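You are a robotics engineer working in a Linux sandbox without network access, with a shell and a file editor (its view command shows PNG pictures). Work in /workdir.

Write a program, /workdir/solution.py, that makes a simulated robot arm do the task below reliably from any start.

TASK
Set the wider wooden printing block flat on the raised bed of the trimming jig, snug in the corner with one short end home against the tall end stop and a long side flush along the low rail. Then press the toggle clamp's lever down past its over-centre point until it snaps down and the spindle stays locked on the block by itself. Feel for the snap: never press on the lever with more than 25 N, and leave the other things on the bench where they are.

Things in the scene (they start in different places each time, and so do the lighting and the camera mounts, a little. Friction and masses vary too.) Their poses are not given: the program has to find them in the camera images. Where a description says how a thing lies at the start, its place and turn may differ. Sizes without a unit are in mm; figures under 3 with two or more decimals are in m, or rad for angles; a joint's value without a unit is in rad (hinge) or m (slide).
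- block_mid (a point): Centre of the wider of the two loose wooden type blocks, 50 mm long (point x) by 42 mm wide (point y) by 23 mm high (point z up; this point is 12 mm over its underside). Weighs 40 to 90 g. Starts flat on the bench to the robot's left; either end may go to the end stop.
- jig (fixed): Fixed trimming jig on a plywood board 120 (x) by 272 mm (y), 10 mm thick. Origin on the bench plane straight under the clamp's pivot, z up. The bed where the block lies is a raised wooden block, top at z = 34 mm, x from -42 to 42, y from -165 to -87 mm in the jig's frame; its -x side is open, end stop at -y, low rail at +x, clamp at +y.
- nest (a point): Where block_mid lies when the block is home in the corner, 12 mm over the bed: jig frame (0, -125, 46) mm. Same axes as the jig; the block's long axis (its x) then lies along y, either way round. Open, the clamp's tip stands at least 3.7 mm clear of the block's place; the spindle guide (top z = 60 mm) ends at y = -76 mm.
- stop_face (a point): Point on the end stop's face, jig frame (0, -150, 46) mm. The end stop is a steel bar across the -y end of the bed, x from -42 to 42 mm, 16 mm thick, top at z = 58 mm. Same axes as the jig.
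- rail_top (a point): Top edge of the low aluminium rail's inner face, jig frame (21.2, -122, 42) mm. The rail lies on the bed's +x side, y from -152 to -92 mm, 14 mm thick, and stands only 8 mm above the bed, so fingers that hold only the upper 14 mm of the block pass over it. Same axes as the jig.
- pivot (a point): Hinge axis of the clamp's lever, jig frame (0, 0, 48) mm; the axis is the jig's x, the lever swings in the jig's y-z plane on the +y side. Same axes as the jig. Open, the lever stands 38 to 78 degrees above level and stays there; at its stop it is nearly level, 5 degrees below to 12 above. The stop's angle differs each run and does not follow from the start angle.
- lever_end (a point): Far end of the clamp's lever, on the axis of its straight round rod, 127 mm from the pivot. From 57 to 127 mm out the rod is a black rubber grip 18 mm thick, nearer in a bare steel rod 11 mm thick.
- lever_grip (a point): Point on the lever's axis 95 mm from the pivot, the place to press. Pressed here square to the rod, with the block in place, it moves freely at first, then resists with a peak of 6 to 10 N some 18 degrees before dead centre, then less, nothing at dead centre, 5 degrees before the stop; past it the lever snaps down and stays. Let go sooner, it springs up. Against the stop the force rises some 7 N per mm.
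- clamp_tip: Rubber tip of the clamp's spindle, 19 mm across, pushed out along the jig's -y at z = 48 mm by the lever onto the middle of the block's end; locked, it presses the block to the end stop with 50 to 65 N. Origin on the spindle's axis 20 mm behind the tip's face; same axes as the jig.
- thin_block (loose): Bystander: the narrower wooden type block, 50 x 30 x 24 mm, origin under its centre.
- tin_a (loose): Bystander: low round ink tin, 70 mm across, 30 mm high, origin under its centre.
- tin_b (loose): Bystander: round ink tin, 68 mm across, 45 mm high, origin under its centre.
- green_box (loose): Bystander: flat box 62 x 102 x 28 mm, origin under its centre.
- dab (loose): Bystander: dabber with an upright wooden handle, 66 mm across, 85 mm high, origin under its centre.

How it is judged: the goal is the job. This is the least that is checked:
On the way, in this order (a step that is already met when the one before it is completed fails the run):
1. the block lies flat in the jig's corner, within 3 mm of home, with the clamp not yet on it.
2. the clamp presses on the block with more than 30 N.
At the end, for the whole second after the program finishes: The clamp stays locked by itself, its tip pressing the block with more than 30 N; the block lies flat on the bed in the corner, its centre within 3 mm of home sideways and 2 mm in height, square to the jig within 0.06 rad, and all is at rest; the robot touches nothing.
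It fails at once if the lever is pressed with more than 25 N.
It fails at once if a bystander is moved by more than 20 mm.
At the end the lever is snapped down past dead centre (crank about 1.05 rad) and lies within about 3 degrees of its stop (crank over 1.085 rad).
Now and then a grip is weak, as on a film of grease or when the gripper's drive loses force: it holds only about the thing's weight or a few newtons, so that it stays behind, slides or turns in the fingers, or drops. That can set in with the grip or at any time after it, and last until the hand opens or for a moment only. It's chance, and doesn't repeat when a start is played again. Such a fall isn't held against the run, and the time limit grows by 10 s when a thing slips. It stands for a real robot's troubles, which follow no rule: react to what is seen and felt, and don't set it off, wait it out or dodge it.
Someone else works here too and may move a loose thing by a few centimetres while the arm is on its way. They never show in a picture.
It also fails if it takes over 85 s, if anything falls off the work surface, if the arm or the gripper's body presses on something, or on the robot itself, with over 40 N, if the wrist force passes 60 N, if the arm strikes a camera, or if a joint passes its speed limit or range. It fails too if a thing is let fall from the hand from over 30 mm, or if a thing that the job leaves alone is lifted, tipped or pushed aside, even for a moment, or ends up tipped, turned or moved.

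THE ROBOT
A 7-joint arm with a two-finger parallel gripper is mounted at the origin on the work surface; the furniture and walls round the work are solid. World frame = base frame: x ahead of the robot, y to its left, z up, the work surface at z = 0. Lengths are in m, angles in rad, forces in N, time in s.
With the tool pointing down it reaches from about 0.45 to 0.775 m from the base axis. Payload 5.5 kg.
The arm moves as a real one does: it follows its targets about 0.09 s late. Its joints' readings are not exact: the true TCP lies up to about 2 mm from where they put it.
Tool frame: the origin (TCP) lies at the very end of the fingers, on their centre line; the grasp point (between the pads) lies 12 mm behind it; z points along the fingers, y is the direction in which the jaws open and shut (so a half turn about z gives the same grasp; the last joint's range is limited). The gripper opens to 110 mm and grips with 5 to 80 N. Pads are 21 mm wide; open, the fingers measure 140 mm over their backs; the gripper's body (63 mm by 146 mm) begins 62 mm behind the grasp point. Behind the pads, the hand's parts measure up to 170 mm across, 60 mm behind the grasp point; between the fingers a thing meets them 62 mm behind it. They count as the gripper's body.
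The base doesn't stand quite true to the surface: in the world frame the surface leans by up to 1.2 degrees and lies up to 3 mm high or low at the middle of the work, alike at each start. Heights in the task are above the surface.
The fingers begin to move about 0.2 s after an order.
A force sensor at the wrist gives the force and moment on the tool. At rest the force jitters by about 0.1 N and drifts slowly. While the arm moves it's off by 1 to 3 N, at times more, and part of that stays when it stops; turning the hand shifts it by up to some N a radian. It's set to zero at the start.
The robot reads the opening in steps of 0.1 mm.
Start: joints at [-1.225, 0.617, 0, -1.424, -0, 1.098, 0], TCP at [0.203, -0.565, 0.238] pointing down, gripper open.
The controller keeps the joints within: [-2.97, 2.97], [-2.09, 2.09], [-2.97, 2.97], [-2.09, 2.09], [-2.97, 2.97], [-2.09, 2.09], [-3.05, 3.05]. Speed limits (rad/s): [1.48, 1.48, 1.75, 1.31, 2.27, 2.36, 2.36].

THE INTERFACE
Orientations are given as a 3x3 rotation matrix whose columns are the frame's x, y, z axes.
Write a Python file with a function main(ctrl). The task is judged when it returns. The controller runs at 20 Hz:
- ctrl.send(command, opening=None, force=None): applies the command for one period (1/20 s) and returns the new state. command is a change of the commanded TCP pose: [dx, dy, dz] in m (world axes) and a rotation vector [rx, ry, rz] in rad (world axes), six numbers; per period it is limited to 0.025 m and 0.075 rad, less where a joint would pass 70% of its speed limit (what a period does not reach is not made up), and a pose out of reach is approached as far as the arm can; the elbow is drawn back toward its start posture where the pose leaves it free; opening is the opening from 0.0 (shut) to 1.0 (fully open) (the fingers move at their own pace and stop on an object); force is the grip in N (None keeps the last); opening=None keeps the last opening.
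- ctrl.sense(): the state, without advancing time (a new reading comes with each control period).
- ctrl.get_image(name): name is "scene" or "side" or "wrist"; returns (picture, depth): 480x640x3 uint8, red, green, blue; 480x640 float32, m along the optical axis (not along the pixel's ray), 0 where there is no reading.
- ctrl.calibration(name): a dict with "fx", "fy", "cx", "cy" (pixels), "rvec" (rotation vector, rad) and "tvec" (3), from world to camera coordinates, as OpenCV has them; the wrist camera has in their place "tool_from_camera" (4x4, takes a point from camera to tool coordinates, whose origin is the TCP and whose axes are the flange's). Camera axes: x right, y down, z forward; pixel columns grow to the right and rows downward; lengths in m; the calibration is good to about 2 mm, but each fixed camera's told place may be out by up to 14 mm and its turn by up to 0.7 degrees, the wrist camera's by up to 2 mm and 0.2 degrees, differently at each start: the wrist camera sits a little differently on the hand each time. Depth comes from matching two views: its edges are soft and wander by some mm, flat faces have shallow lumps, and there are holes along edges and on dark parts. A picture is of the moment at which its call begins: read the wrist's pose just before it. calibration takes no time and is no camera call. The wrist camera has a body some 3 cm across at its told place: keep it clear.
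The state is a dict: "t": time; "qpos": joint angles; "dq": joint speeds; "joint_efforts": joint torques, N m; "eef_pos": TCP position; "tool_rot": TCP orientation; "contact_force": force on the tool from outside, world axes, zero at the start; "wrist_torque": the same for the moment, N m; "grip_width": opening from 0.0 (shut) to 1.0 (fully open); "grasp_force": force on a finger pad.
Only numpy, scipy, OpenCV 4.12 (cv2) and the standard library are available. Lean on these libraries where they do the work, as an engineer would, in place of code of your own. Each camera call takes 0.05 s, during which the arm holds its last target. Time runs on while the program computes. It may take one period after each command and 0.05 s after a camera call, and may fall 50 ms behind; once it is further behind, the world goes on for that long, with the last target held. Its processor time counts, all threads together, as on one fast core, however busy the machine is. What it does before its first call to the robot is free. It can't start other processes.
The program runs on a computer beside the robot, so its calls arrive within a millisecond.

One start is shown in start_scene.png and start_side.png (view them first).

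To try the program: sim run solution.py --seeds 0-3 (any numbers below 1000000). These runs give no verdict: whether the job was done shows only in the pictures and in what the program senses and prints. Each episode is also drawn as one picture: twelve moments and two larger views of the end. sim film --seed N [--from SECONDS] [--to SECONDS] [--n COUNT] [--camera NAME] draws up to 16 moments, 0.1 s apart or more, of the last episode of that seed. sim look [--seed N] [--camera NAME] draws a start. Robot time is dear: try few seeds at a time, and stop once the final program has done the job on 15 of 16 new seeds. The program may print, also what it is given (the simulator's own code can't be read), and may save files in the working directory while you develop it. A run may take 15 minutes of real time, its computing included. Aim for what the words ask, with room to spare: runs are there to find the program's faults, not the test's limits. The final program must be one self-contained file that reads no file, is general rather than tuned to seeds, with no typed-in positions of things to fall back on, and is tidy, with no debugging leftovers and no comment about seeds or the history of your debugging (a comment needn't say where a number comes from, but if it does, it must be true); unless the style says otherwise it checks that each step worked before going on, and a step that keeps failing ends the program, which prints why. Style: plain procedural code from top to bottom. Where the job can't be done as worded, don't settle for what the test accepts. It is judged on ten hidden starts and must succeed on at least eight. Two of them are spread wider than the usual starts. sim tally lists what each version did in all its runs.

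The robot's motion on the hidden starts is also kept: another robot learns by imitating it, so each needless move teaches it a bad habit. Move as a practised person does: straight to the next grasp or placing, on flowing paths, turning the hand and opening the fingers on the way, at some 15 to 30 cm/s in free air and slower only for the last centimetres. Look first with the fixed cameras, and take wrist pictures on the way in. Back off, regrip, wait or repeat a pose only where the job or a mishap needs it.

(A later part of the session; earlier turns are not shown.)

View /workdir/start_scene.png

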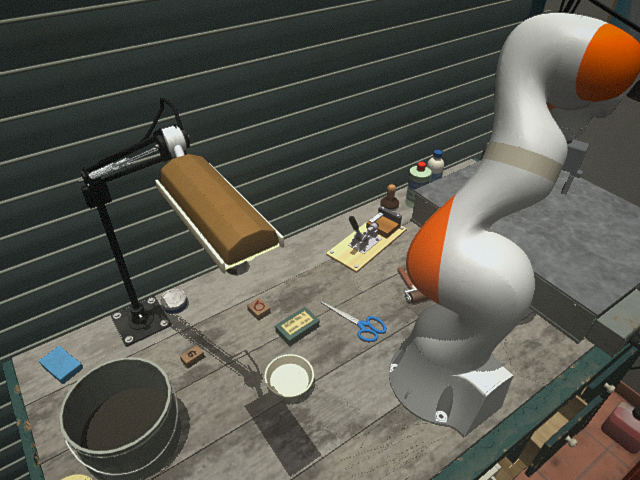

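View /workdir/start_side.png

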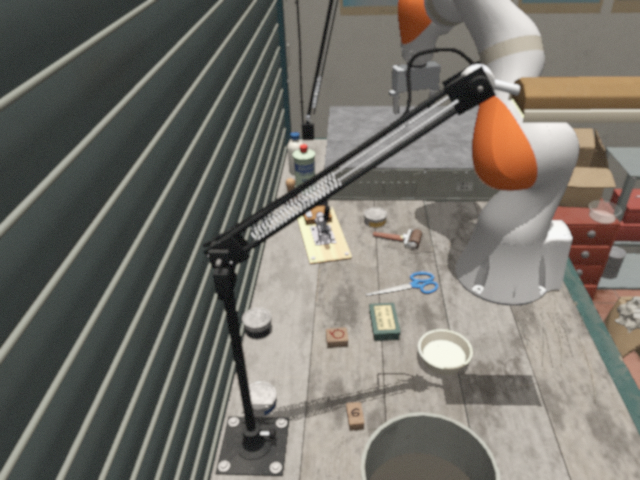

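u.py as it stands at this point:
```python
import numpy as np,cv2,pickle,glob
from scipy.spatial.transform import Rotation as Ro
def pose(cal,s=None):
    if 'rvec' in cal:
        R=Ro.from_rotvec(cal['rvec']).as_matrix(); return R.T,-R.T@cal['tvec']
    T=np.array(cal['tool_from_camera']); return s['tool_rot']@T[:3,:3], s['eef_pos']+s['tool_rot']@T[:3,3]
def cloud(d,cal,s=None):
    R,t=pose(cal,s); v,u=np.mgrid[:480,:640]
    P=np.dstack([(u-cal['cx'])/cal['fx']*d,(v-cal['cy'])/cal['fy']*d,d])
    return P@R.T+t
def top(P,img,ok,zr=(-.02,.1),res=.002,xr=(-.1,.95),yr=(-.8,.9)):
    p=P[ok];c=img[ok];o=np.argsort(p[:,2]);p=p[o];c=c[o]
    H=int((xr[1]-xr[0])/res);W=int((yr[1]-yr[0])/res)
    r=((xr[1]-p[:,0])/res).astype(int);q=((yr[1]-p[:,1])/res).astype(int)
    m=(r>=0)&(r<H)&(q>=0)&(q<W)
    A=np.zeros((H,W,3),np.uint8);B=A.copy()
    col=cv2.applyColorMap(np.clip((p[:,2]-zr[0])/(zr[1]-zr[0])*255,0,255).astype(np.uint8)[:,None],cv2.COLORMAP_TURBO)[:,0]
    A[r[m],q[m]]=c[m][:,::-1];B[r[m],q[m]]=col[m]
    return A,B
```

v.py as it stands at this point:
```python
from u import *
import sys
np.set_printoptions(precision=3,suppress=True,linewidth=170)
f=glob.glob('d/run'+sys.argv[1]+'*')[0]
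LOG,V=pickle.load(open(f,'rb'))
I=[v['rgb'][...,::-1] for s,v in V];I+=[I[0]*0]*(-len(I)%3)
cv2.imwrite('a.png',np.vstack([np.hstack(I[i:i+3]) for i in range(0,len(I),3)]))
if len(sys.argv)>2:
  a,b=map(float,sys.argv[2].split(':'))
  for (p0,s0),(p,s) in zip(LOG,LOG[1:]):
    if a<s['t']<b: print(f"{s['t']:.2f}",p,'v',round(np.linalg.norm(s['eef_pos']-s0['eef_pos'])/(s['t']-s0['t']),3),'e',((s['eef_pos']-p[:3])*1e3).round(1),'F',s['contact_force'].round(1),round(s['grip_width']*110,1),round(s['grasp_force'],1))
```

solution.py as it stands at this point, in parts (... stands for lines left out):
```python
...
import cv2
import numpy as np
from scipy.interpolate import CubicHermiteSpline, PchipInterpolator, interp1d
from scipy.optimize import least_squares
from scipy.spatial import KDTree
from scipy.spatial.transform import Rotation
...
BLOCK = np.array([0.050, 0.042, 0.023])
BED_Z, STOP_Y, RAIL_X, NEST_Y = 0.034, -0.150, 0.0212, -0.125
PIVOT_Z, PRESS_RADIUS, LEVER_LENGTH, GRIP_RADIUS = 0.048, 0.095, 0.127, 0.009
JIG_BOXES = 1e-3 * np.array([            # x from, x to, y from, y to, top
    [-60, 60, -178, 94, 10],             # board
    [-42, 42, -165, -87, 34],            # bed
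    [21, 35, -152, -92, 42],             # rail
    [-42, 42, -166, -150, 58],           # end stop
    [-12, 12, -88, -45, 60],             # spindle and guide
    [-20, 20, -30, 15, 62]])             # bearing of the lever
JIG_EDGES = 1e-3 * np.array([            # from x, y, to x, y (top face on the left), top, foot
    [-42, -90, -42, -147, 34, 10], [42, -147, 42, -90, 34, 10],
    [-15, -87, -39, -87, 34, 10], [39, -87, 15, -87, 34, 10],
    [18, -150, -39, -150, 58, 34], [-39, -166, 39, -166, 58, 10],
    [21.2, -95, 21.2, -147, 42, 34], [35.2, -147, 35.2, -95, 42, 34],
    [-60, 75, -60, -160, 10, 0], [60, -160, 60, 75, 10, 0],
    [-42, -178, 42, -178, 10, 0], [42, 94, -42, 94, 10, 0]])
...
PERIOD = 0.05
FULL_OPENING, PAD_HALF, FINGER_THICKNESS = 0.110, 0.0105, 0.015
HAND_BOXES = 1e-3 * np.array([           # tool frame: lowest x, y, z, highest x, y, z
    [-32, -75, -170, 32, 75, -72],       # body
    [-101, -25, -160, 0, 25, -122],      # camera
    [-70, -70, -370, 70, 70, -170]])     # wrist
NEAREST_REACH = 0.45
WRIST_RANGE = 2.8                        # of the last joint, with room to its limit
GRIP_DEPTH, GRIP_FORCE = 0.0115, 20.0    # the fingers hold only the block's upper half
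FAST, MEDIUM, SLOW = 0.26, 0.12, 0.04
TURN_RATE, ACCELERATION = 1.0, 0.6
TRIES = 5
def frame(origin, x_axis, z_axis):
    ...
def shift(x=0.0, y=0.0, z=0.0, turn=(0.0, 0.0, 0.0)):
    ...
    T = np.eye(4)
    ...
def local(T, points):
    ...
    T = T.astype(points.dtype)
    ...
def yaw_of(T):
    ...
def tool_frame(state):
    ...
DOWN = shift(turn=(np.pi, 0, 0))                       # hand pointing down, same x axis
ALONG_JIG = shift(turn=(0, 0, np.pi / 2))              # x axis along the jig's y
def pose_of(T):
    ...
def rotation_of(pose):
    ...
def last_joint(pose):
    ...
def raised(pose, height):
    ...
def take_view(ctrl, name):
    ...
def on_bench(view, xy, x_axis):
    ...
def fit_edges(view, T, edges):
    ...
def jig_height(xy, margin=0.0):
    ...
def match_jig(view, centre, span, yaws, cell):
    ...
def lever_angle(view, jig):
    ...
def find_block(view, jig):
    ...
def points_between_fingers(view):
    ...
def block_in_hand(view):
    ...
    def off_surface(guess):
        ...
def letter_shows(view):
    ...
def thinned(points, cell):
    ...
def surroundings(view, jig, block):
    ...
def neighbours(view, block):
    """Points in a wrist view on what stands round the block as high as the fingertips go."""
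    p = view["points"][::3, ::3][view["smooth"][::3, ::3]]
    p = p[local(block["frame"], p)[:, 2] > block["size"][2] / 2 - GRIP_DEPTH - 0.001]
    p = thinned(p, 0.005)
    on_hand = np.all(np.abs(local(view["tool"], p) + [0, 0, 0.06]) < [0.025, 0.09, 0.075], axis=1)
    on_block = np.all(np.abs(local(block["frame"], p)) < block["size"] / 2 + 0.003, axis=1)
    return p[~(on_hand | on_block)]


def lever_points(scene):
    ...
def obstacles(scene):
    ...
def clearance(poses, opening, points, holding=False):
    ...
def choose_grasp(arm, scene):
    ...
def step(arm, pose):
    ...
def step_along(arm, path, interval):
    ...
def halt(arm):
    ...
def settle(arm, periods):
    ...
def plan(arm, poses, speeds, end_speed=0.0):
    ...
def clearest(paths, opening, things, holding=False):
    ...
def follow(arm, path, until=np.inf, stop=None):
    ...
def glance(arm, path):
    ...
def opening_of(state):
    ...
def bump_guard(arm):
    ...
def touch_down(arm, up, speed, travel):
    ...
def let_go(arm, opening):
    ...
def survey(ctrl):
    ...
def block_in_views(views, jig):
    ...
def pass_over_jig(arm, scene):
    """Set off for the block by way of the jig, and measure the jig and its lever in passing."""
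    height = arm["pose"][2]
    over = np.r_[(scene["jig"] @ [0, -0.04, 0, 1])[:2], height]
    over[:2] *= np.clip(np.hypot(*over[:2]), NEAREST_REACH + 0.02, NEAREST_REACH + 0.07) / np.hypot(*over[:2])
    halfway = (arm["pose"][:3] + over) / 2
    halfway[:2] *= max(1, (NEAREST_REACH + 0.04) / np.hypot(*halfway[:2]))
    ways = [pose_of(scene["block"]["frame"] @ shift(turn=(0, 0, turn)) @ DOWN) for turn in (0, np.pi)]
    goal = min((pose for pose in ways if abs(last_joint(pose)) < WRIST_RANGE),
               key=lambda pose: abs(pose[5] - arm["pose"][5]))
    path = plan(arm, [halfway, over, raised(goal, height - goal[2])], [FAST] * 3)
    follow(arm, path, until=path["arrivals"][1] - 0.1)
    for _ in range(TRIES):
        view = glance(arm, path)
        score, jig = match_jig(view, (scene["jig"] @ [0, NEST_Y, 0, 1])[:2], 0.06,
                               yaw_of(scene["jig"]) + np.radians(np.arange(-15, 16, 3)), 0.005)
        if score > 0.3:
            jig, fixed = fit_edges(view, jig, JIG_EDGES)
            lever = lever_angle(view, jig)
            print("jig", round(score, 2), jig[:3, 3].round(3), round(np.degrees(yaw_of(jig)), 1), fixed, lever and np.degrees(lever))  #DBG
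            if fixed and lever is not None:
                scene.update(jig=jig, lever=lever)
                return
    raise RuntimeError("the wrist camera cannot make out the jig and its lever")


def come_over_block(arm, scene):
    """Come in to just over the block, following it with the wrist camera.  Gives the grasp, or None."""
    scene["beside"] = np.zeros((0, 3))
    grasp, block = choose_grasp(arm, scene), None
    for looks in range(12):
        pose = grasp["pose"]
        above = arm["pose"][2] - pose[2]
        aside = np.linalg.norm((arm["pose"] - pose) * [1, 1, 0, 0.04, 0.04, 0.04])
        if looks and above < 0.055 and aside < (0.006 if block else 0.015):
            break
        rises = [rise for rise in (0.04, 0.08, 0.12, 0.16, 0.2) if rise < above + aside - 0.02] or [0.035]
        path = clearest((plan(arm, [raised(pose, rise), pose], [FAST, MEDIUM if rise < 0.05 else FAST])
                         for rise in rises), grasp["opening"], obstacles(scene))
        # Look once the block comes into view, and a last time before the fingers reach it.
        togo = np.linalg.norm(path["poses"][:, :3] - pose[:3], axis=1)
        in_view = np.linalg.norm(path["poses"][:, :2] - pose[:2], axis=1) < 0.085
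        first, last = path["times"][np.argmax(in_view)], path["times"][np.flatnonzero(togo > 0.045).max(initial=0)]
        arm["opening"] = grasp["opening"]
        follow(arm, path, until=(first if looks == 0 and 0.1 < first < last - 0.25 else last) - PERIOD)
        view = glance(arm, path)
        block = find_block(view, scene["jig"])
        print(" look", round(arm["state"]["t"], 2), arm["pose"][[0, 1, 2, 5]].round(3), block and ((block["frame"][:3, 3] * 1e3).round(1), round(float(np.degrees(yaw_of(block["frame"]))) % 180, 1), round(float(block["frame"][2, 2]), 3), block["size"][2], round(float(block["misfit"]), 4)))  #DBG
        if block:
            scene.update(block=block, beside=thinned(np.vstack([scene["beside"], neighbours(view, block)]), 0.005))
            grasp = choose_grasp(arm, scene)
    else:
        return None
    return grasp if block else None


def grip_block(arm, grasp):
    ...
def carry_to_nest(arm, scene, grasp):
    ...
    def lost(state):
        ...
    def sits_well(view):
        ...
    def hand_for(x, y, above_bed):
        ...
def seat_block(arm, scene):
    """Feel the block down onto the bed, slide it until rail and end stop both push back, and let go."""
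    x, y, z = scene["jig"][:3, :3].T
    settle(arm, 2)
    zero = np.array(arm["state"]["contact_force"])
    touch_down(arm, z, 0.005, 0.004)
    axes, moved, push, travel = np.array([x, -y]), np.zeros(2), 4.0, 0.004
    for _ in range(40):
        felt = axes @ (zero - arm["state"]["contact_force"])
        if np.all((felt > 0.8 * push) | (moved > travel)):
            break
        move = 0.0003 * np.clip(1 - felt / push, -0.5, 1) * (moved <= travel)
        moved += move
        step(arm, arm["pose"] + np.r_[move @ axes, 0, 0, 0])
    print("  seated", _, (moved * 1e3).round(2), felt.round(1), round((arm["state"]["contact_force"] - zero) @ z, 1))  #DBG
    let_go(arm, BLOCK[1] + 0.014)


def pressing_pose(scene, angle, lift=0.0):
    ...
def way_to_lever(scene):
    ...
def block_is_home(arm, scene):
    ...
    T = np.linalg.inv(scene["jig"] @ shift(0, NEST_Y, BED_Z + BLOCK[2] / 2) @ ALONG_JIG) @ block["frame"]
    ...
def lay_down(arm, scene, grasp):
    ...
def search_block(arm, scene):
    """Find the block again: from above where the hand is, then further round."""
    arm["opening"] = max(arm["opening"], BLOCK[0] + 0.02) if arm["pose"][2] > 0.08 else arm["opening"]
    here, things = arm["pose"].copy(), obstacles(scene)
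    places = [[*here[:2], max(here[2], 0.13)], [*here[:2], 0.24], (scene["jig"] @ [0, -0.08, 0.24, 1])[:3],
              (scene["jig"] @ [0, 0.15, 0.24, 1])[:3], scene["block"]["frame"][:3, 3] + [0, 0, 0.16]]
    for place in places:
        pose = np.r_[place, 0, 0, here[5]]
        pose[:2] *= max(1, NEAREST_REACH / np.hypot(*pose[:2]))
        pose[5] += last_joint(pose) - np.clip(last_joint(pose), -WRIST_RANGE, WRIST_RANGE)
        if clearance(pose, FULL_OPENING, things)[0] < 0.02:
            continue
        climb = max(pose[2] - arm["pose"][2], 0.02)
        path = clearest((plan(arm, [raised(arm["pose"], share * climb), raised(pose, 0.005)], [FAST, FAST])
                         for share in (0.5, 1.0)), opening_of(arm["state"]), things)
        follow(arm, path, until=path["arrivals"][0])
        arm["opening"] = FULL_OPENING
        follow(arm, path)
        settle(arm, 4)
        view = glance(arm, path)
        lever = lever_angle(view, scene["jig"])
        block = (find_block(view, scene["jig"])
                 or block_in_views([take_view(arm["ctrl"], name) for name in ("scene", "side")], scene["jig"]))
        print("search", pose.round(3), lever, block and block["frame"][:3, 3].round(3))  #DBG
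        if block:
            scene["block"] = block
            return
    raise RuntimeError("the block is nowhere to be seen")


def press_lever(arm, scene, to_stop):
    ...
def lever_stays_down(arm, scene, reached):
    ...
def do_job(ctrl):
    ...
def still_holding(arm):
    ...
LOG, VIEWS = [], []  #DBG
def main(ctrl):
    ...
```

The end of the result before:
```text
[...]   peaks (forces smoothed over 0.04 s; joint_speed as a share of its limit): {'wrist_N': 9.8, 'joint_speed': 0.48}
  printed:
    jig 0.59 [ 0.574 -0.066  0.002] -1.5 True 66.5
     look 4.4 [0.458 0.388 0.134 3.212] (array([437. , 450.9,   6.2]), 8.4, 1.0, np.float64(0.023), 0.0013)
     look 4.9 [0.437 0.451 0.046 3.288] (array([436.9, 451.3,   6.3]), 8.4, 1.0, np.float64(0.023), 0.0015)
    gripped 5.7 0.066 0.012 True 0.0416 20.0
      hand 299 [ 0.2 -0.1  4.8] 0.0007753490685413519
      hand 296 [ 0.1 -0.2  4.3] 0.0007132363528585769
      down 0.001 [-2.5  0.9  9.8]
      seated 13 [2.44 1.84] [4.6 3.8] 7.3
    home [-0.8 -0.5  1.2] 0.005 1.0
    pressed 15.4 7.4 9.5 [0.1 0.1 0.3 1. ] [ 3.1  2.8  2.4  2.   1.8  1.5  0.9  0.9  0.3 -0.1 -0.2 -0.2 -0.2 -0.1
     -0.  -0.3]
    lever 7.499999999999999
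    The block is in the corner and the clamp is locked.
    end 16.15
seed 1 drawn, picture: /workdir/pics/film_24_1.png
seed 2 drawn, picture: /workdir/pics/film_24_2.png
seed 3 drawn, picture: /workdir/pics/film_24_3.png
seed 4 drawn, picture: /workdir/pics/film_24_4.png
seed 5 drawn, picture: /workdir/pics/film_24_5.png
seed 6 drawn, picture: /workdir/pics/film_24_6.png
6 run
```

```bash
cd /workdir; cat > t4.py <<'E'
from u import *
import solution as S
np.set_printoptions(precision=1,suppress=True,linewidth=170)
I=[]
for n,ks in(('5.41',(1,2,9)),('3.70',(0,1)),('15.16',(1,2)),('15.66',(1,)),('18.2',(3,))):
    L,V=pickle.load(open(glob.glob('d/run'+n+'*')[0],'rb'))
    for k in ks:
        s,v=V[k];im=v['rgb'][...,::-1].copy();T=S.local(S.tool_frame(s),v['points'])
        I.append(im)
cv2.imwrite('a.png',np.vstack([np.hstack(I[i:i+3]) for i in range(0,9,3)]))
E
python3 t4.py; cp a.png b.png;  python3 v.py 18.2 5.3:7.3
```

View /workdir/b.png

```text
5.31 [ 0.355  0.343  0.008 -0.019  0.011  3.024] v 0.006 e [-0.1 -0.   0.1] F [ 2.3  6.2 -0.1] 56.9 0.0
5.36 [ 0.355  0.343  0.008 -0.019  0.011  3.024] v 0.002 e [-0. -0.  0.] F [2.7 9.5 0.2] 41.7 20.7
5.41 [ 0.355  0.343  0.008 -0.019  0.011  3.024] v 0.001 e [-0. -0.  0.] F [1.9 5.8 2. ] 41.6 20.0
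5.46 [ 0.355  0.343  0.01  -0.019  0.011  3.024] v 0.003 e [-0.1 -0.1 -1.6] F [ 2.3  6.  -1.5] 41.6 20.0
5.51 [ 0.355  0.343  0.011 -0.019  0.011  3.024] v 0.017 e [-0.1 -0.1 -2.4] F [ 2.4  6.  -1.2] 41.6 20.0
5.56 [ 0.355  0.343  0.015 -0.019  0.011  3.024] v 0.031 e [-0.1 -0.1 -4.3] F [ 3.1  6.  -1.6] 41.6 20.0
5.61 [ 0.355  0.343  0.02  -0.019  0.011  3.024] v 0.053 e [-0.1 -0.1 -6.8] F [ 2.2  6.4 -2.5] 41.6 20.0
5.66 [ 0.355  0.343  0.027 -0.019  0.011  3.024] v 0.082 e [-0.2 -0.1 -9.5] F [ 2.6  6.  -2.7] 41.6 20.0
5.71 [ 0.355  0.343  0.035 -0.019  0.011  3.024] v 0.114 e [ -0.1  -0.1 -12. ] F [ 1.9  5.7 -3.5] 41.6 20.0
5.76 [ 0.355  0.343  0.045 -0.019  0.011  3.023] v 0.144 e [ -0.3   0.2 -14.6] F [ 1.8  6.5 -2.7] 41.6 20.0
5.81 [ 0.358  0.339  0.062 -0.019  0.011  3.012] v 0.185 e [ -2.3   3.  -22.2] F [ 0.7  7.3 -5.6] 41.6 20.0
5.91 [ 0.362  0.333  0.079 -0.019  0.011  2.989] v 0.203 e [ -4.5   7.  -19.9] F [-0.2  9.8 -5.9] 41.6 20.0
5.96 [ 0.366  0.327  0.09  -0.019  0.011  2.97 ] v 0.238 e [ -6.1   9.  -19.8] F [ 0.1  6.8 -2.3] 41.6 20.0
6.01 [ 0.371  0.32   0.1   -0.019  0.011  2.948] v 0.268 e [ -6.8  10.4 -18.3] F [1.6 6.6 0.7] 41.7 6.0
6.06 [ 0.375  0.313  0.11  -0.019  0.011  2.924] v 0.265 e [ -7.3  11.6 -16.9] F [2.6 5.7 1.5] 41.7 5.1
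6.11 [ 0.38   0.305  0.119 -0.019  0.011  2.898] v 0.261 e [ -7.8  12.5 -15.9] F [1.9 7.4 0.5] 31.1 0.0
6.16 [ 0.384  0.299  0.126 -0.019  0.011  2.879] v 0.255 e [ -6.9  11.3 -13.2] F [3.7 5.3 0.7] 10.9 0.0
6.21 [ 0.387  0.295  0.13  -0.019  0.011  2.866] v 0.222 e [-5.2  8.7 -9.8] F [3.1 4.3 2.3] 3.8 0.0
6.26 [ 0.388  0.293  0.132 -0.019  0.011  2.859] v 0.168 e [-3.2  5.6 -6.2] F [3.8 4.1 2.8] 1.4 0.0
6.31 [ 0.388  0.293  0.132 -0.019  0.011  2.859] v 0.107 e [-1.1  2.3 -2.5] F [3.7 3.2 1.5] 0.4 0.0
6.36 [ 0.388  0.293  0.134 -0.019  0.011  2.859] v 0.05 e [-0.3  0.8 -2. ] F [2.9 4.3 0. ] 0.4 0.0
6.41 [ 0.388  0.293  0.135 -0.019  0.011  2.859] v 0.028 e [-0.1  0.3 -2.5] F [ 2.5  5.1 -0. ] 0.4 0.0
6.46 [ 0.388  0.293  0.139 -0.019  0.011  2.859] v 0.033 e [-0.   0.1 -4.2] F [ 2.5  4.9 -1.4] 0.4 0.0
6.51 [ 0.388  0.293  0.141 -0.019  0.011  2.859] v 0.047 e [-0.  -0.  -4.4] F [ 2.8  4.6 -0.4] 0.4 0.0
6.56 [ 0.388  0.293  0.142 -0.019  0.011  2.859] v 0.049 e [ 0.   0.  -2.9] F [2.5 5.5 0.7] 9.5 0.0
6.61 [ 0.388  0.293  0.142 -0.017  0.009  2.859] v 0.034 e [ 0.1  0.1 -0.7] F [2.6 5.2 0.8] 26.3 0.0
6.66 [ 0.388  0.293  0.14  -0.01   0.005  2.859] v 0.008 e [0.2 0.1 1.6] F [2.8 5.3 1.2] 45.8 0.0
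6.71 [ 0.388  0.293  0.138 -0.003  0.002  2.859] v 0.017 e [0.1 0.1 2.4] F [2.  4.6 1.1] 61.4 0.0
6.76 [0.388 0.293 0.137 0.    0.    2.859] v 0.027 e [0.1 0.1 1.9] F [ 2.4  4.6 -0. ] 67.0 0.0
6.81 [0.388 0.293 0.137 0.    0.    2.859] v 0.022 e [-0.  -0.   0.8] F [ 2.3  4.8 -1.1] 69.0 0.0
6.86 [0.388 0.293 0.137 0.    0.    2.859] v 0.01 e [-0.  -0.   0.3] F [ 2.4  5.2 -0.4] 78.7 0.0
6.91 [0.388 0.293 0.137 0.    0.    2.859] v 0.004 e [-0.1 -0.   0.1] F [ 2.4  4.9 -0.2] 95.5 0.0
6.96 [0.388 0.293 0.137 0.    0.    2.859] v 0.001 e [-0. -0.  0.] F [2.5 5.2 0. ] 104.9 0.0
7.01 [0.388 0.293 0.137 0.    0.    2.859] v 0.001 e [-0. -0.  0.] F [2.6 5.  0. ] 108.3 0.0
7.11 [ 0.388  0.293  0.136 -0.001  0.     2.834] v 0.001 e [-0.2  0.2  0.8] F [2.3 5.6 0.7] 109.8 0.0
7.16 [ 0.389  0.292  0.136 -0.001  0.     2.815] v 0.009 e [-0.3  0.3  1. ] F [2.1 5.6 0.1] 109.9 0.0
7.21 [ 0.389  0.292  0.134 -0.002  0.001  2.774] v 0.015 e [-0.5  0.5  1.9] F [1.9 4.7 0.1] 109.9 0.0
7.26 [ 0.389  0.292  0.132 -0.003  0.001  2.725] v 0.024 e [-0.6  0.6  2.7] F [2.2 4.1 0.3] 110.1 0.0
```

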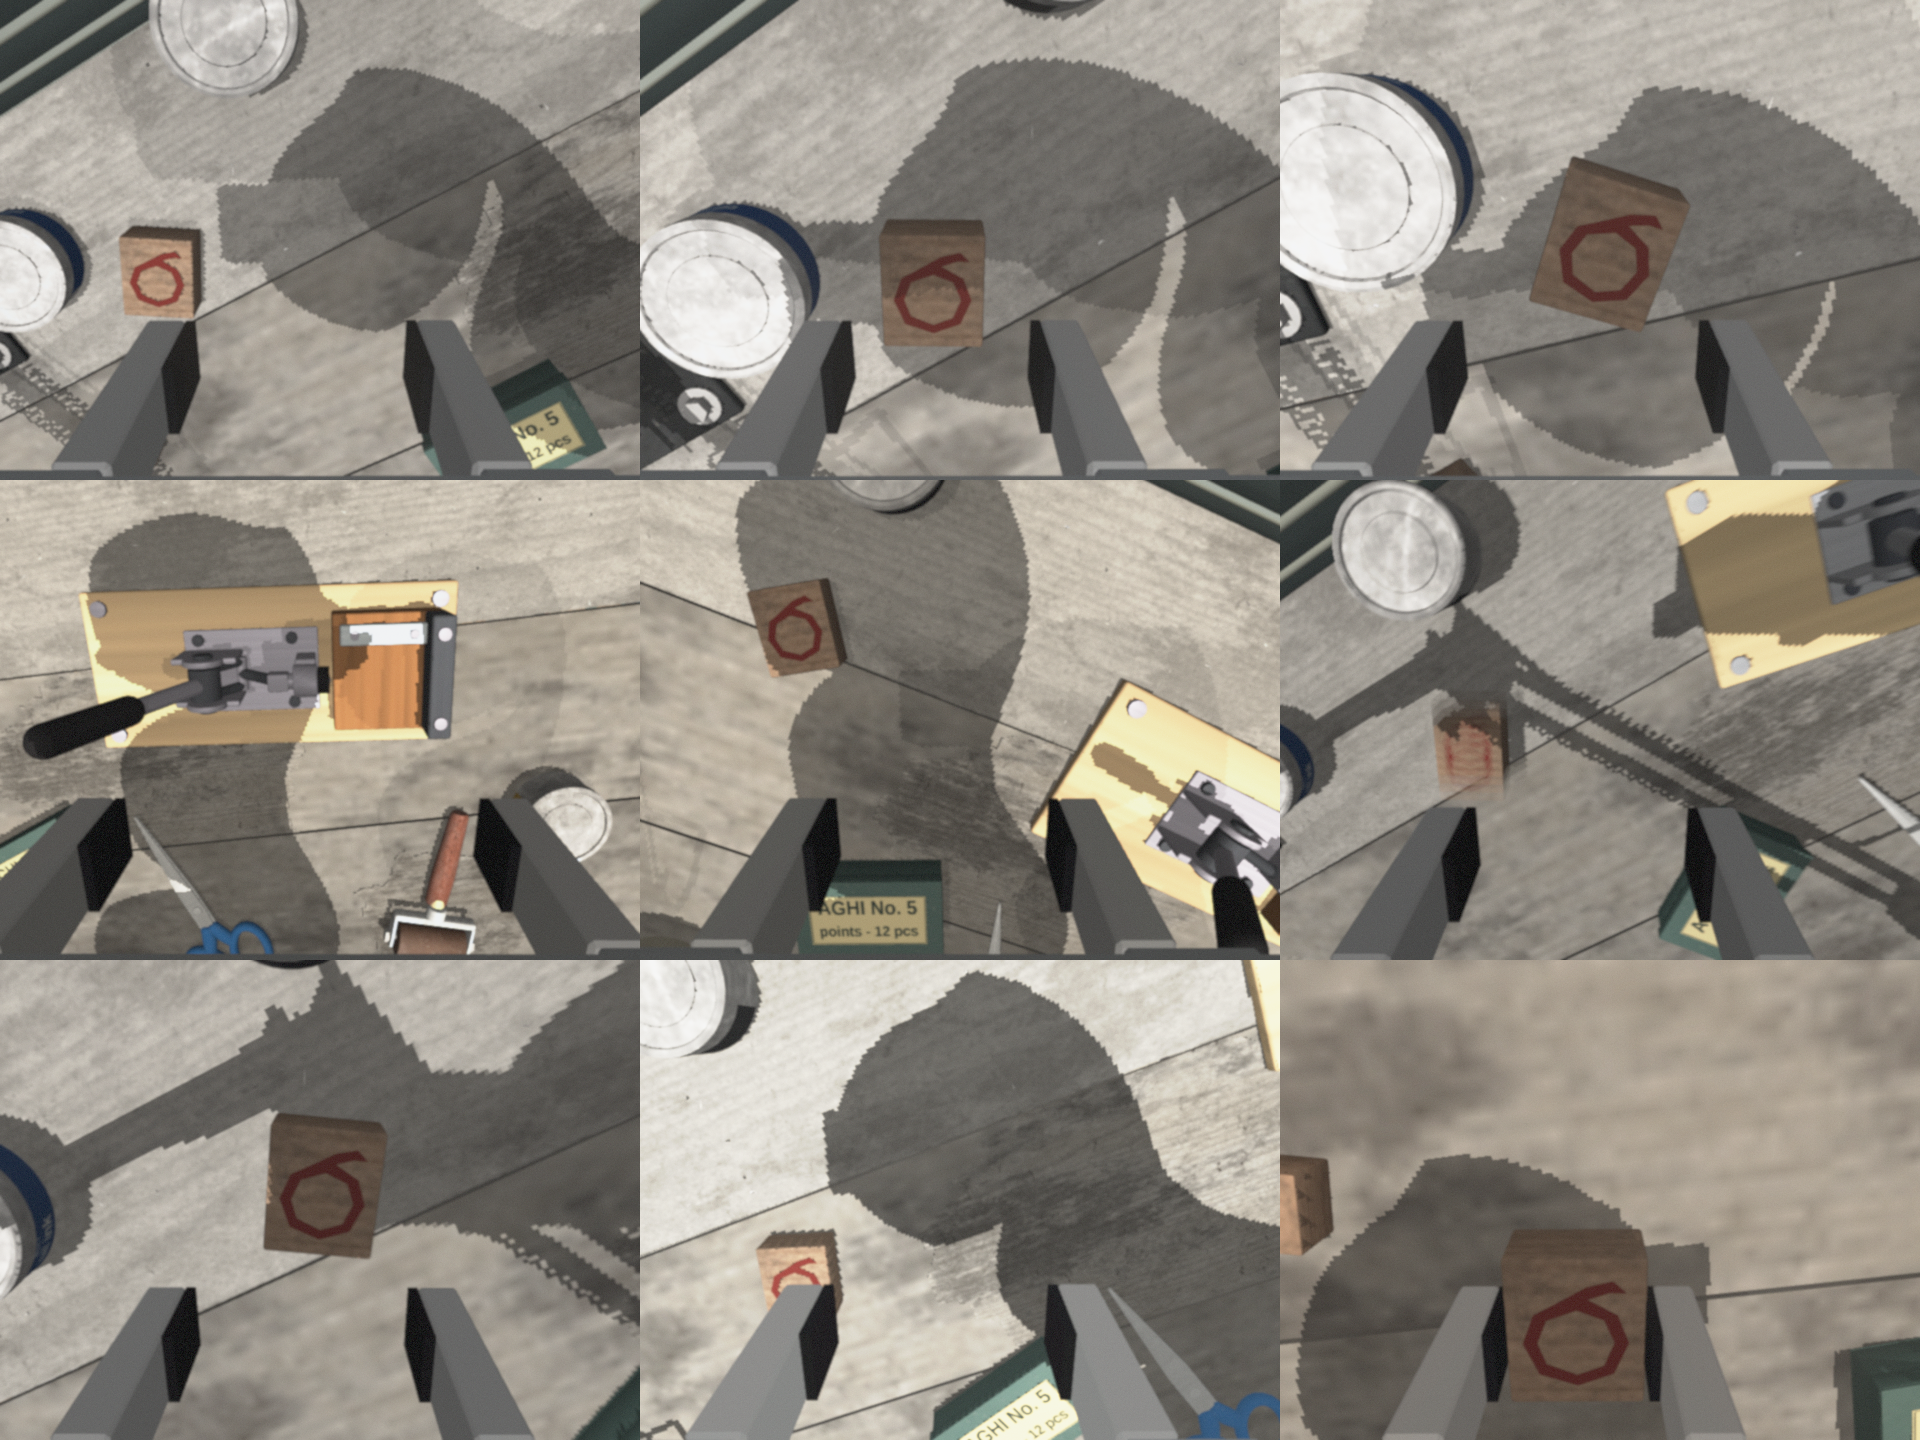

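```bash
cd /workdir; python3 - <<'E'
s=open('solution.py').read()
def rep(a,b):
    global s
    assert s.count(a)==1,(a,s.count(a)); s=s.replace(a,b)
rep('''    on_hand = np.all(np.abs(local(view["tool"], p) + [0, 0, 0.06]) < [0.025, 0.09, 0.075], axis=1)
''','''    x, y, z = local(view["tool"], p).T
    on_hand = (np.abs(x) < np.where(z < -0.05, 0.05, 0.025)) & (np.abs(y) < 0.1) & (z < 0.012)
''')
a=s.index("        # Look once the block comes");b=s.index("        view = glance(arm, path)\n        block = find_block(view")
s=s[:a]+'''        # Look as the block comes into view, again in case it is moved, and last just over it.
        off = np.linalg.norm((path["poses"] - pose) * [1, 1, 0, 0.04, 0.04, 0.04], axis=1)
        first = path["times"][np.argmax(off < 0.085)]
        last = path["times"][np.argmax((off < 0.004) & (path["poses"][:, 2] < pose[2] + 0.045))]
        moment = max(first, 0.25)
        follow(arm, path, until=(moment if moment < last - 0.15 else last) - PERIOD)
'''+s[b:]
rep('''            grasp = choose_grasp(arm, scene)
    else:''','''            grasp = choose_grasp(arm, scene)
            arm["opening"] = grasp["opening"]
    else:''')
a=s.index("    axes, moved, push, travel");b=s.index('    print("  seated"')
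s=s[:a]+'''    axes, moved, travel = np.array([x, -y, -z]), np.zeros(3), 0.004
    push, stiffness = np.array([5.0, 5.0, 2.0]), np.array([17e3, 17e3, 100e3])
    for _ in range(40):
        felt = axes @ (zero - arm["state"]["contact_force"])
        if np.all(((felt > 0.8 * push) | (moved > travel))[:2]):
            break
        move = (push - felt) / stiffness * (moved <= travel)
        moved += move
        step(arm, arm["pose"] + np.r_[move @ axes, 0, 0, 0])
'''+s[b:]
a=s.index('    arm["opening"] = max(arm["opening"], BLOCK[0]');b=s.index('    here, things')
s=s[:a]+s[b:]
a=s.index("        climb = max(");b=s.index('        lever = lever_angle(view, scene["jig"])\n        block = (')
s=s[:a]+'''        climb = pose[2] - arm["pose"][2]
        routes = [[raised(arm["pose"], share * climb), pose] for share in (0.4, 0.9)] if climb > 0.01 else [[pose]]
        path = clearest((plan(arm, route, [FAST, FAST]) for route in routes), opening_of(arm["state"]), things)
        follow(arm, path, stop=lambda state: state["eef_pos"][2] > 0.08)
        arm["opening"] = FULL_OPENING
        follow(arm, path)
        let_go(arm, FULL_OPENING)
        settle(arm, 2)
        view = glance(arm, path)
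'''+s[b:]
rep("max(here[2], 0.13)]","here[2] if here[2] > 0.1 else 0.13]")
open('solution.py','w').write(s)
E
rm d/run*; sim run solution.py --seeds 4-5;  sim run solution.py --seeds 10-15
```

```text
seed 4: ran (17.86 s, 0.06 s of it while the program computed)
  peaks (forces smoothed over 0.04 s; joint_speed as a share of its limit): {'wrist_N': 11.07, 'joint_speed': 0.42}
  printed:
    jig 0.6 [ 0.528 -0.118  0.   ] 12.4 True 55.0
     look 4.06 [0.519 0.285 0.133 2.655] (array([533.5, 350.2,   4. ]), 147.3, 1.0, np.float64(0.023), 0.001)
     look 4.36 [0.529 0.339 0.08  2.601] (array([533.6, 350.4,   4.1]), 147.8, 1.0, np.float64(0.023), 0.0014)
     look 4.56 [0.534 0.35  0.045 2.579] (array([533.7, 350.5,   4.2]), 148.1, 1.0, np.float64(0.023), 0.0016)
    gripped 5.36 0.056 0.007 True 0.0417 20.0
      hand 294 [ 0.4 -0.2  1.8] 0.0007025673432421904
      hand 300 [ 0.3 -0.1  7.4] 0.0007106697223701636
      down 0.001 [-1.3 -0.3  6.5]
      seated 10 [ 1.79  2.46 -0.16] [6.9 6.2 7.9] 7.9
    home [-0.7 -0.3  1.2] -0.014 1.0
    pressed 15.81 -1.5 9.8 [1.5 2.1 1.5 3. ] [3.6 3.3 2.7 2.8 2.6 2.  1.9 1.8 1.5 0.8 0.6 0.6 0.6 0.8 0.7 0.9]
    lever -4.0
    The block is in the corner and the clamp is locked.
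    end 16.5583
seed 5: ran (16.47 s, 0.07 s of it while the program computed)
  peaks (forces smoothed over 0.04 s; joint_speed as a share of its limit): {'wrist_N': 16.48, 'joint_speed': 0.37}
  printed:
    jig 0.64 [ 0.483  0.    -0.001] -5.2 True 62.0
     look 3.73 [0.504 0.214 0.15  3.569] (array([506.7, 284.5,   5.3]), 31.5, 1.0, np.float64(0.023), 0.0018)
     look 4.03 [0.506 0.268 0.094 3.665] (array([506.7, 285.1,   5.5]), 31.2, 1.0, np.float64(0.023), 0.0012)
     look 4.33 [0.507 0.285 0.041 3.686] (array([506.6, 285.1,   5.8]), 31.1, 1.0, np.float64(0.023), 0.0013)
    gripped 5.08 0.066 0.012 True 0.0417 20.0
      hand 296 [ 0.2 -0.4  0.8] 0.0006878083072656364
      hand 298 [ 0.1 -0.3 -1. ] 0.0007351979449762404
      down 0.001 [-2.7  1.2 15.7]
      seated 12 [ 2.58  1.97 -0.17] [4.8 5.  4.5] 4.5
    home [-0.6 -0.4  1.2] 0.001 1.0
    pressed 14.43 5.8 10.2 [0.6 1.  1.  2.2] [3.5 3.3 3.1 2.5 2.5 2.3 1.9 1.5 1.  1.  0.8 0.9 0.6 0.7 0.5 0.8]
    lever 4.5
    The block is in the corner and the clamp is locked.
    end 15.175
seed 4 drawn, picture: /workdir/pics/film_26_4.png
seed 5 drawn, picture: /workdir/pics/film_26_5.png
2 run
seed 10: ran (17.15 s, 0.05 s of it while the program computed)
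  peaks (forces smoothed over 0.04 s; joint_speed as a share of its limit): {'wrist_N': 16.69, 'joint_speed': 0.37}
  printed:
    jig 0.66 [ 0.534 -0.085  0.002] -10.1 True 58.5
     look 3.65 [0.511 0.18  0.146 3.138] (array([511.6, 246.2,   7.4]), 1.5, 1.0, np.float64(0.023), 0.0014)
     look 3.95 [0.511 0.233 0.09  3.17 ] (array([511.3, 246.5,   7.4]), 1.0, 1.0, np.float64(0.023), 0.0016)
     look 4.2 [0.511 0.247 0.045 3.16 ] (array([511.6, 246.7,   7.3]), 1.5, 1.0, np.float64(0.023), 0.0014)
    gripped 5.0 0.066 0.012 True 0.0417 20.0
      hand 295 [ 0.4 -0.1  2.2] 0.0007713646324961872
      hand 295 [ 0.5 -0.   3.8] 0.0007828277399165839
      down 0.002 [-4.5  1.8 16.1]
      seated 13 [ 1.06  2.17 -0.25] [5.1 6.  2.6] 2.6
    home [-1.2 -0.7  0.4] -0.006 1.0
    pressed 15.1 -1.0 10.0 [0.4 1.1 1.5 2.3] [3.8 3.4 3.1 2.8 2.5 2.  1.8 1.4 1.2 0.4 0.3 0.1 0.2 0.1 0.4 0.2]
    lever -2.5
    The block is in the corner and the clamp is locked.
    end 15.85
seed 11: ran (16.91 s, 0.06 s of it while the program computed)
  peaks (forces smoothed over 0.04 s; joint_speed as a share of its limit): {'wrist_N': 11.04, 'joint_speed': 0.4}
  printed:
    jig 0.65 [ 0.466  0.022 -0.001] -13.5 True 68.0
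     look 4.16 [0.393 0.32  0.14  2.64 ] (array([347. , 385.4,   5.2]), 151.6, 1.0, np.float64(0.023), 0.0009)
     look 4.46 [0.361 0.37  0.091 2.651] (array([346.9, 385.4,   5.5]), 151.8, 1.0, np.float64(0.023), 0.0019)
     look 4.76 [0.347 0.385 0.04  2.649] (array([347.3, 385.6,   5.8]), 151.6, 1.0, np.float64(0.023), 0.0015)
    gripped 5.51 0.066 0.012 True 0.0417 20.0
      hand 280 [ 0.3 -0.3  0.2] 0.000852559658921965
      hand 279 [ 0.2 -0.4  6.4] 0.0008118982634210104
      down 0.001 [-1.4 -0.9  8.9]
      seated 16 [ 2.87  2.27 -0.19] [5.2 5.6 3.2] 3.2
    home [-1.  -0.7  1. ] -0.001 1.0
    pressed 14.86 11.6 9.5 [1.1 1.5 3.1 2.7] [3.1 2.8 2.7 2.4 1.8 1.5 1.5 1.3 1.1 0.8 0.6 0.7 0.8 0.6 0.7 0.7]
    lever 10.0
    The block is in the corner and the clamp is locked.
    end 15.6083
seed 12: ran (14.98 s, 0.08 s of it while the program computed)
  peaks (forces smoothed over 0.04 s; joint_speed as a share of its limit): {'wrist_N': 12.12, 'joint_speed': 0.38}
  printed:
    jig 0.64 [ 0.471 -0.025  0.001] -9.3 True 67.5
     look 3.23 [0.505 0.092 0.182 2.728] (array([515.8, 166.7,   9. ]), 160.5, 1.0, np.float64(0.023), 0.0009)
     look 3.53 [0.513 0.143 0.125 2.781] (array([515.4, 166.6,   9.3]), 161.0, 1.0, np.float64(0.023), 0.0011)
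     look 3.93 [0.515 0.167 0.045 2.811] (array([515.8, 166.4,   9.6]), 160.9, 1.0, np.float64(0.023), 0.0011)
    gripped 4.68 0.066 0.012 True 0.0416 20.0
      hand 279 [ 0.2 -0.4 -0.7] 0.0006932203280723497
      hand 298 [ 0.2 -0.4 -0.9] 0.0007420926807669102
      down 0.00025 [-0.5  0.9  4.4]
      seated 9 [ 1.74  2.31 -0.12] [7.3 6.7 9.1] 9.1
    home [-0.5 -0.1  1.7] 0.001 1.0
    pressed 12.93 9.1 10.8 [0.8 1.4 1.3 1.4] [4.5 3.7 3.7 3.3 2.7 2.6 2.3 2.  1.7 1.2 0.8 0.9 0.8 0.9 1.  0.7]
    lever 8.5
    The block is in the corner and the clamp is locked.
    end 13.6833
seed 13: ran (16.85 s, 0.1 s of it while the program computed)
  peaks (forces smoothed over 0.04 s; joint_speed as a share of its limit): {'wrist_N': 16.16, 'joint_speed': 0.38}; upsets: ['block was moved 32 mm at 3.8 s']
  printed:
    jig 0.66 [0.466 0.021 0.001] -6.9 True 69.0
     look 4.2 [0.423 0.334 0.141 2.575] (array([398.7, 373. ,   7. ]), 151.7, 1.0, np.float64(0.023), 0.0014)
     look 4.5 [0.403 0.37  0.078 2.636] (array([398.8, 373.3,   7.2]), 151.3, 1.0, np.float64(0.023), 0.0018)
     look 4.7 [0.399 0.373 0.044 2.641] (array([399.1, 373.4,   7.3]), 151.4, 1.0, np.float64(0.023), 0.0015)
    gripped 5.45 0.066 0.012 True 0.0416 20.0
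      hand 300 [ 0.8 -0.3 -1.3] 0.000772954069801411
      hand 299 [ 0.7 -0.2  3.3] 0.000729844350740339
      down 0.0015 [-2.9  0.2 14.4]
      seated 17 [ 3.45  1.77 -0.11] [4.5 5.1 4.7] 4.7
    home [-0.7 -0.8  0.7] 0.002 1.0
    pressed 14.8 10.3 11.1 [2.  2.  1.7 3.4] [5.3 4.3 3.7 3.3 3.  2.8 2.4 2.3 1.7 1.4 0.9 0.9 1.1 1.  1.4 1.3]
    lever 10.0
    The block is in the corner and the clamp is locked.
    end 15.55
seed 14: ran (16.8 s, 0.05 s of it while the program computed)
  peaks (forces smoothed over 0.04 s; joint_speed as a share of its limit): {'wrist_N': 9.42, 'joint_speed': 0.45}
  printed:
    jig 0.64 [0.517 0.022 0.   ] -4.6 True 61.0
     look 3.35 [0.536 0.12  0.197 2.8  ] (array([528.8, 191.9,   8.9]), 162.7, 1.0, np.float64(0.023), 0.0023)
     look 3.65 [0.531 0.177 0.203 2.834] (array([528.6, 192.1,   9.1]), 163.5, 1.0, np.float64(0.023), 0.0023)
     look 3.95 [0.527 0.203 0.175 2.848] (array([528.6, 192.1,   8.9]), 163.0, 1.0, np.float64(0.023), 0.0034)
     look 4.25 [0.528 0.196 0.099 2.848] (array([528.7, 191.9,   8.9]), 163.2, 1.0, np.float64(0.023), 0.0022)
     look 4.5 [0.529 0.192 0.049 2.848] (array([528.7, 192. ,   9. ]), 163.4, 1.0, np.float64(0.023), 0.0018)
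    gripped 5.3 0.066 0.012 True 0.0416 20.0
      hand 295 [ 0.2 -0.1 -0.7] 0.0007575515164723644
      hand 299 [ 0.2 -0.2 -4.1] 0.0007613107131725327
      down 0.0012500000000000002 [-0.3  0.8  2.9]
      seated 12 [ 2.61  1.82 -0.06] [4.3 5.  3.9] 3.9
    home [-0.7 -0.6  0.8] -0.004 1.0
    pressed 14.75 3.2 9.6 [1.  1.4 1.7 2.4] [ 3.7  3.3  2.8  2.7  2.1  1.9  1.4  1.2  0.7  0.6  0.2 -0.1 -0.1  0.3
      0.5  0.4]
    lever 2.0
    The block is in the corner and the clamp is locked.
    end 15.5
seed 15: ran (16.95 s, 0.05 s of it while the program computed)
  peaks (forces smoothed over 0.04 s; joint_speed as a share of its limit): {'wrist_N': 14.83, 'joint_speed': 0.4}
  printed:
    jig 0.66 [ 0.47  -0.012  0.002] -9.6 True 53.5
      tight path -0.00102541636880921
     look 3.15 [0.474 0.094 0.226 2.648] (array([491. , 174.9,  10.1]), 155.1, 1.0, np.float64(0.023), 0.002)
     look 3.45 [0.483 0.152 0.178 2.696] (array([491. , 174.3,   9.9]), 154.4, 1.0, np.float64(0.023), 0.0031)
     look 3.75 [0.491 0.174 0.115 2.696] (array([490.6, 174.3,  10. ]), 154.5, 1.0, np.float64(0.023), 0.0025)
     look 4.1 [0.491 0.174 0.045 2.696] (array([491.2, 174.2,  10.2]), 154.2, 1.0, np.float64(0.023), 0.0024)
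    gripped 4.85 0.066 0.012 True 0.0416 20.0
      tight path -0.00010333925025551166
      hand 300 [-0.2 -0.2 -0.9] 0.0007860164640119723
      hand 298 [-0.2 -0.3  0.9] 0.0007709193139513661
      down 0.00075 [-2.9  1.2  9.3]
      seated 15 [ 0.99  2.39 -0.3 ] [5.2 5.7 3.1] 3.1
    home [-0.8 -0.4  1.2] -0.002 1.0
    pressed 14.9 -4.0 9.8 [0.1 0.4 0.6 0.5] [3.  2.9 2.8 2.3 2.  1.6 1.5 1.1 0.8 0.3 0.  0.4 0.3 0.6 0.4 0.2]
    lever -4.5
    The block is in the corner and the clamp is locked.
    end 15.65
seed 10 drawn, picture: /workdir/pics/film_32_10.png
seed 11 drawn, picture: /workdir/pics/film_32_11.png
seed 12 drawn, picture: /workdir/pics/film_32_12.png
seed 13 drawn, picture: /workdir/pics/film_32_13.png
seed 14 drawn, picture: /workdir/pics/film_32_14.png
seed 15 drawn, picture: /workdir/pics/film_32_15.png
6 run
```

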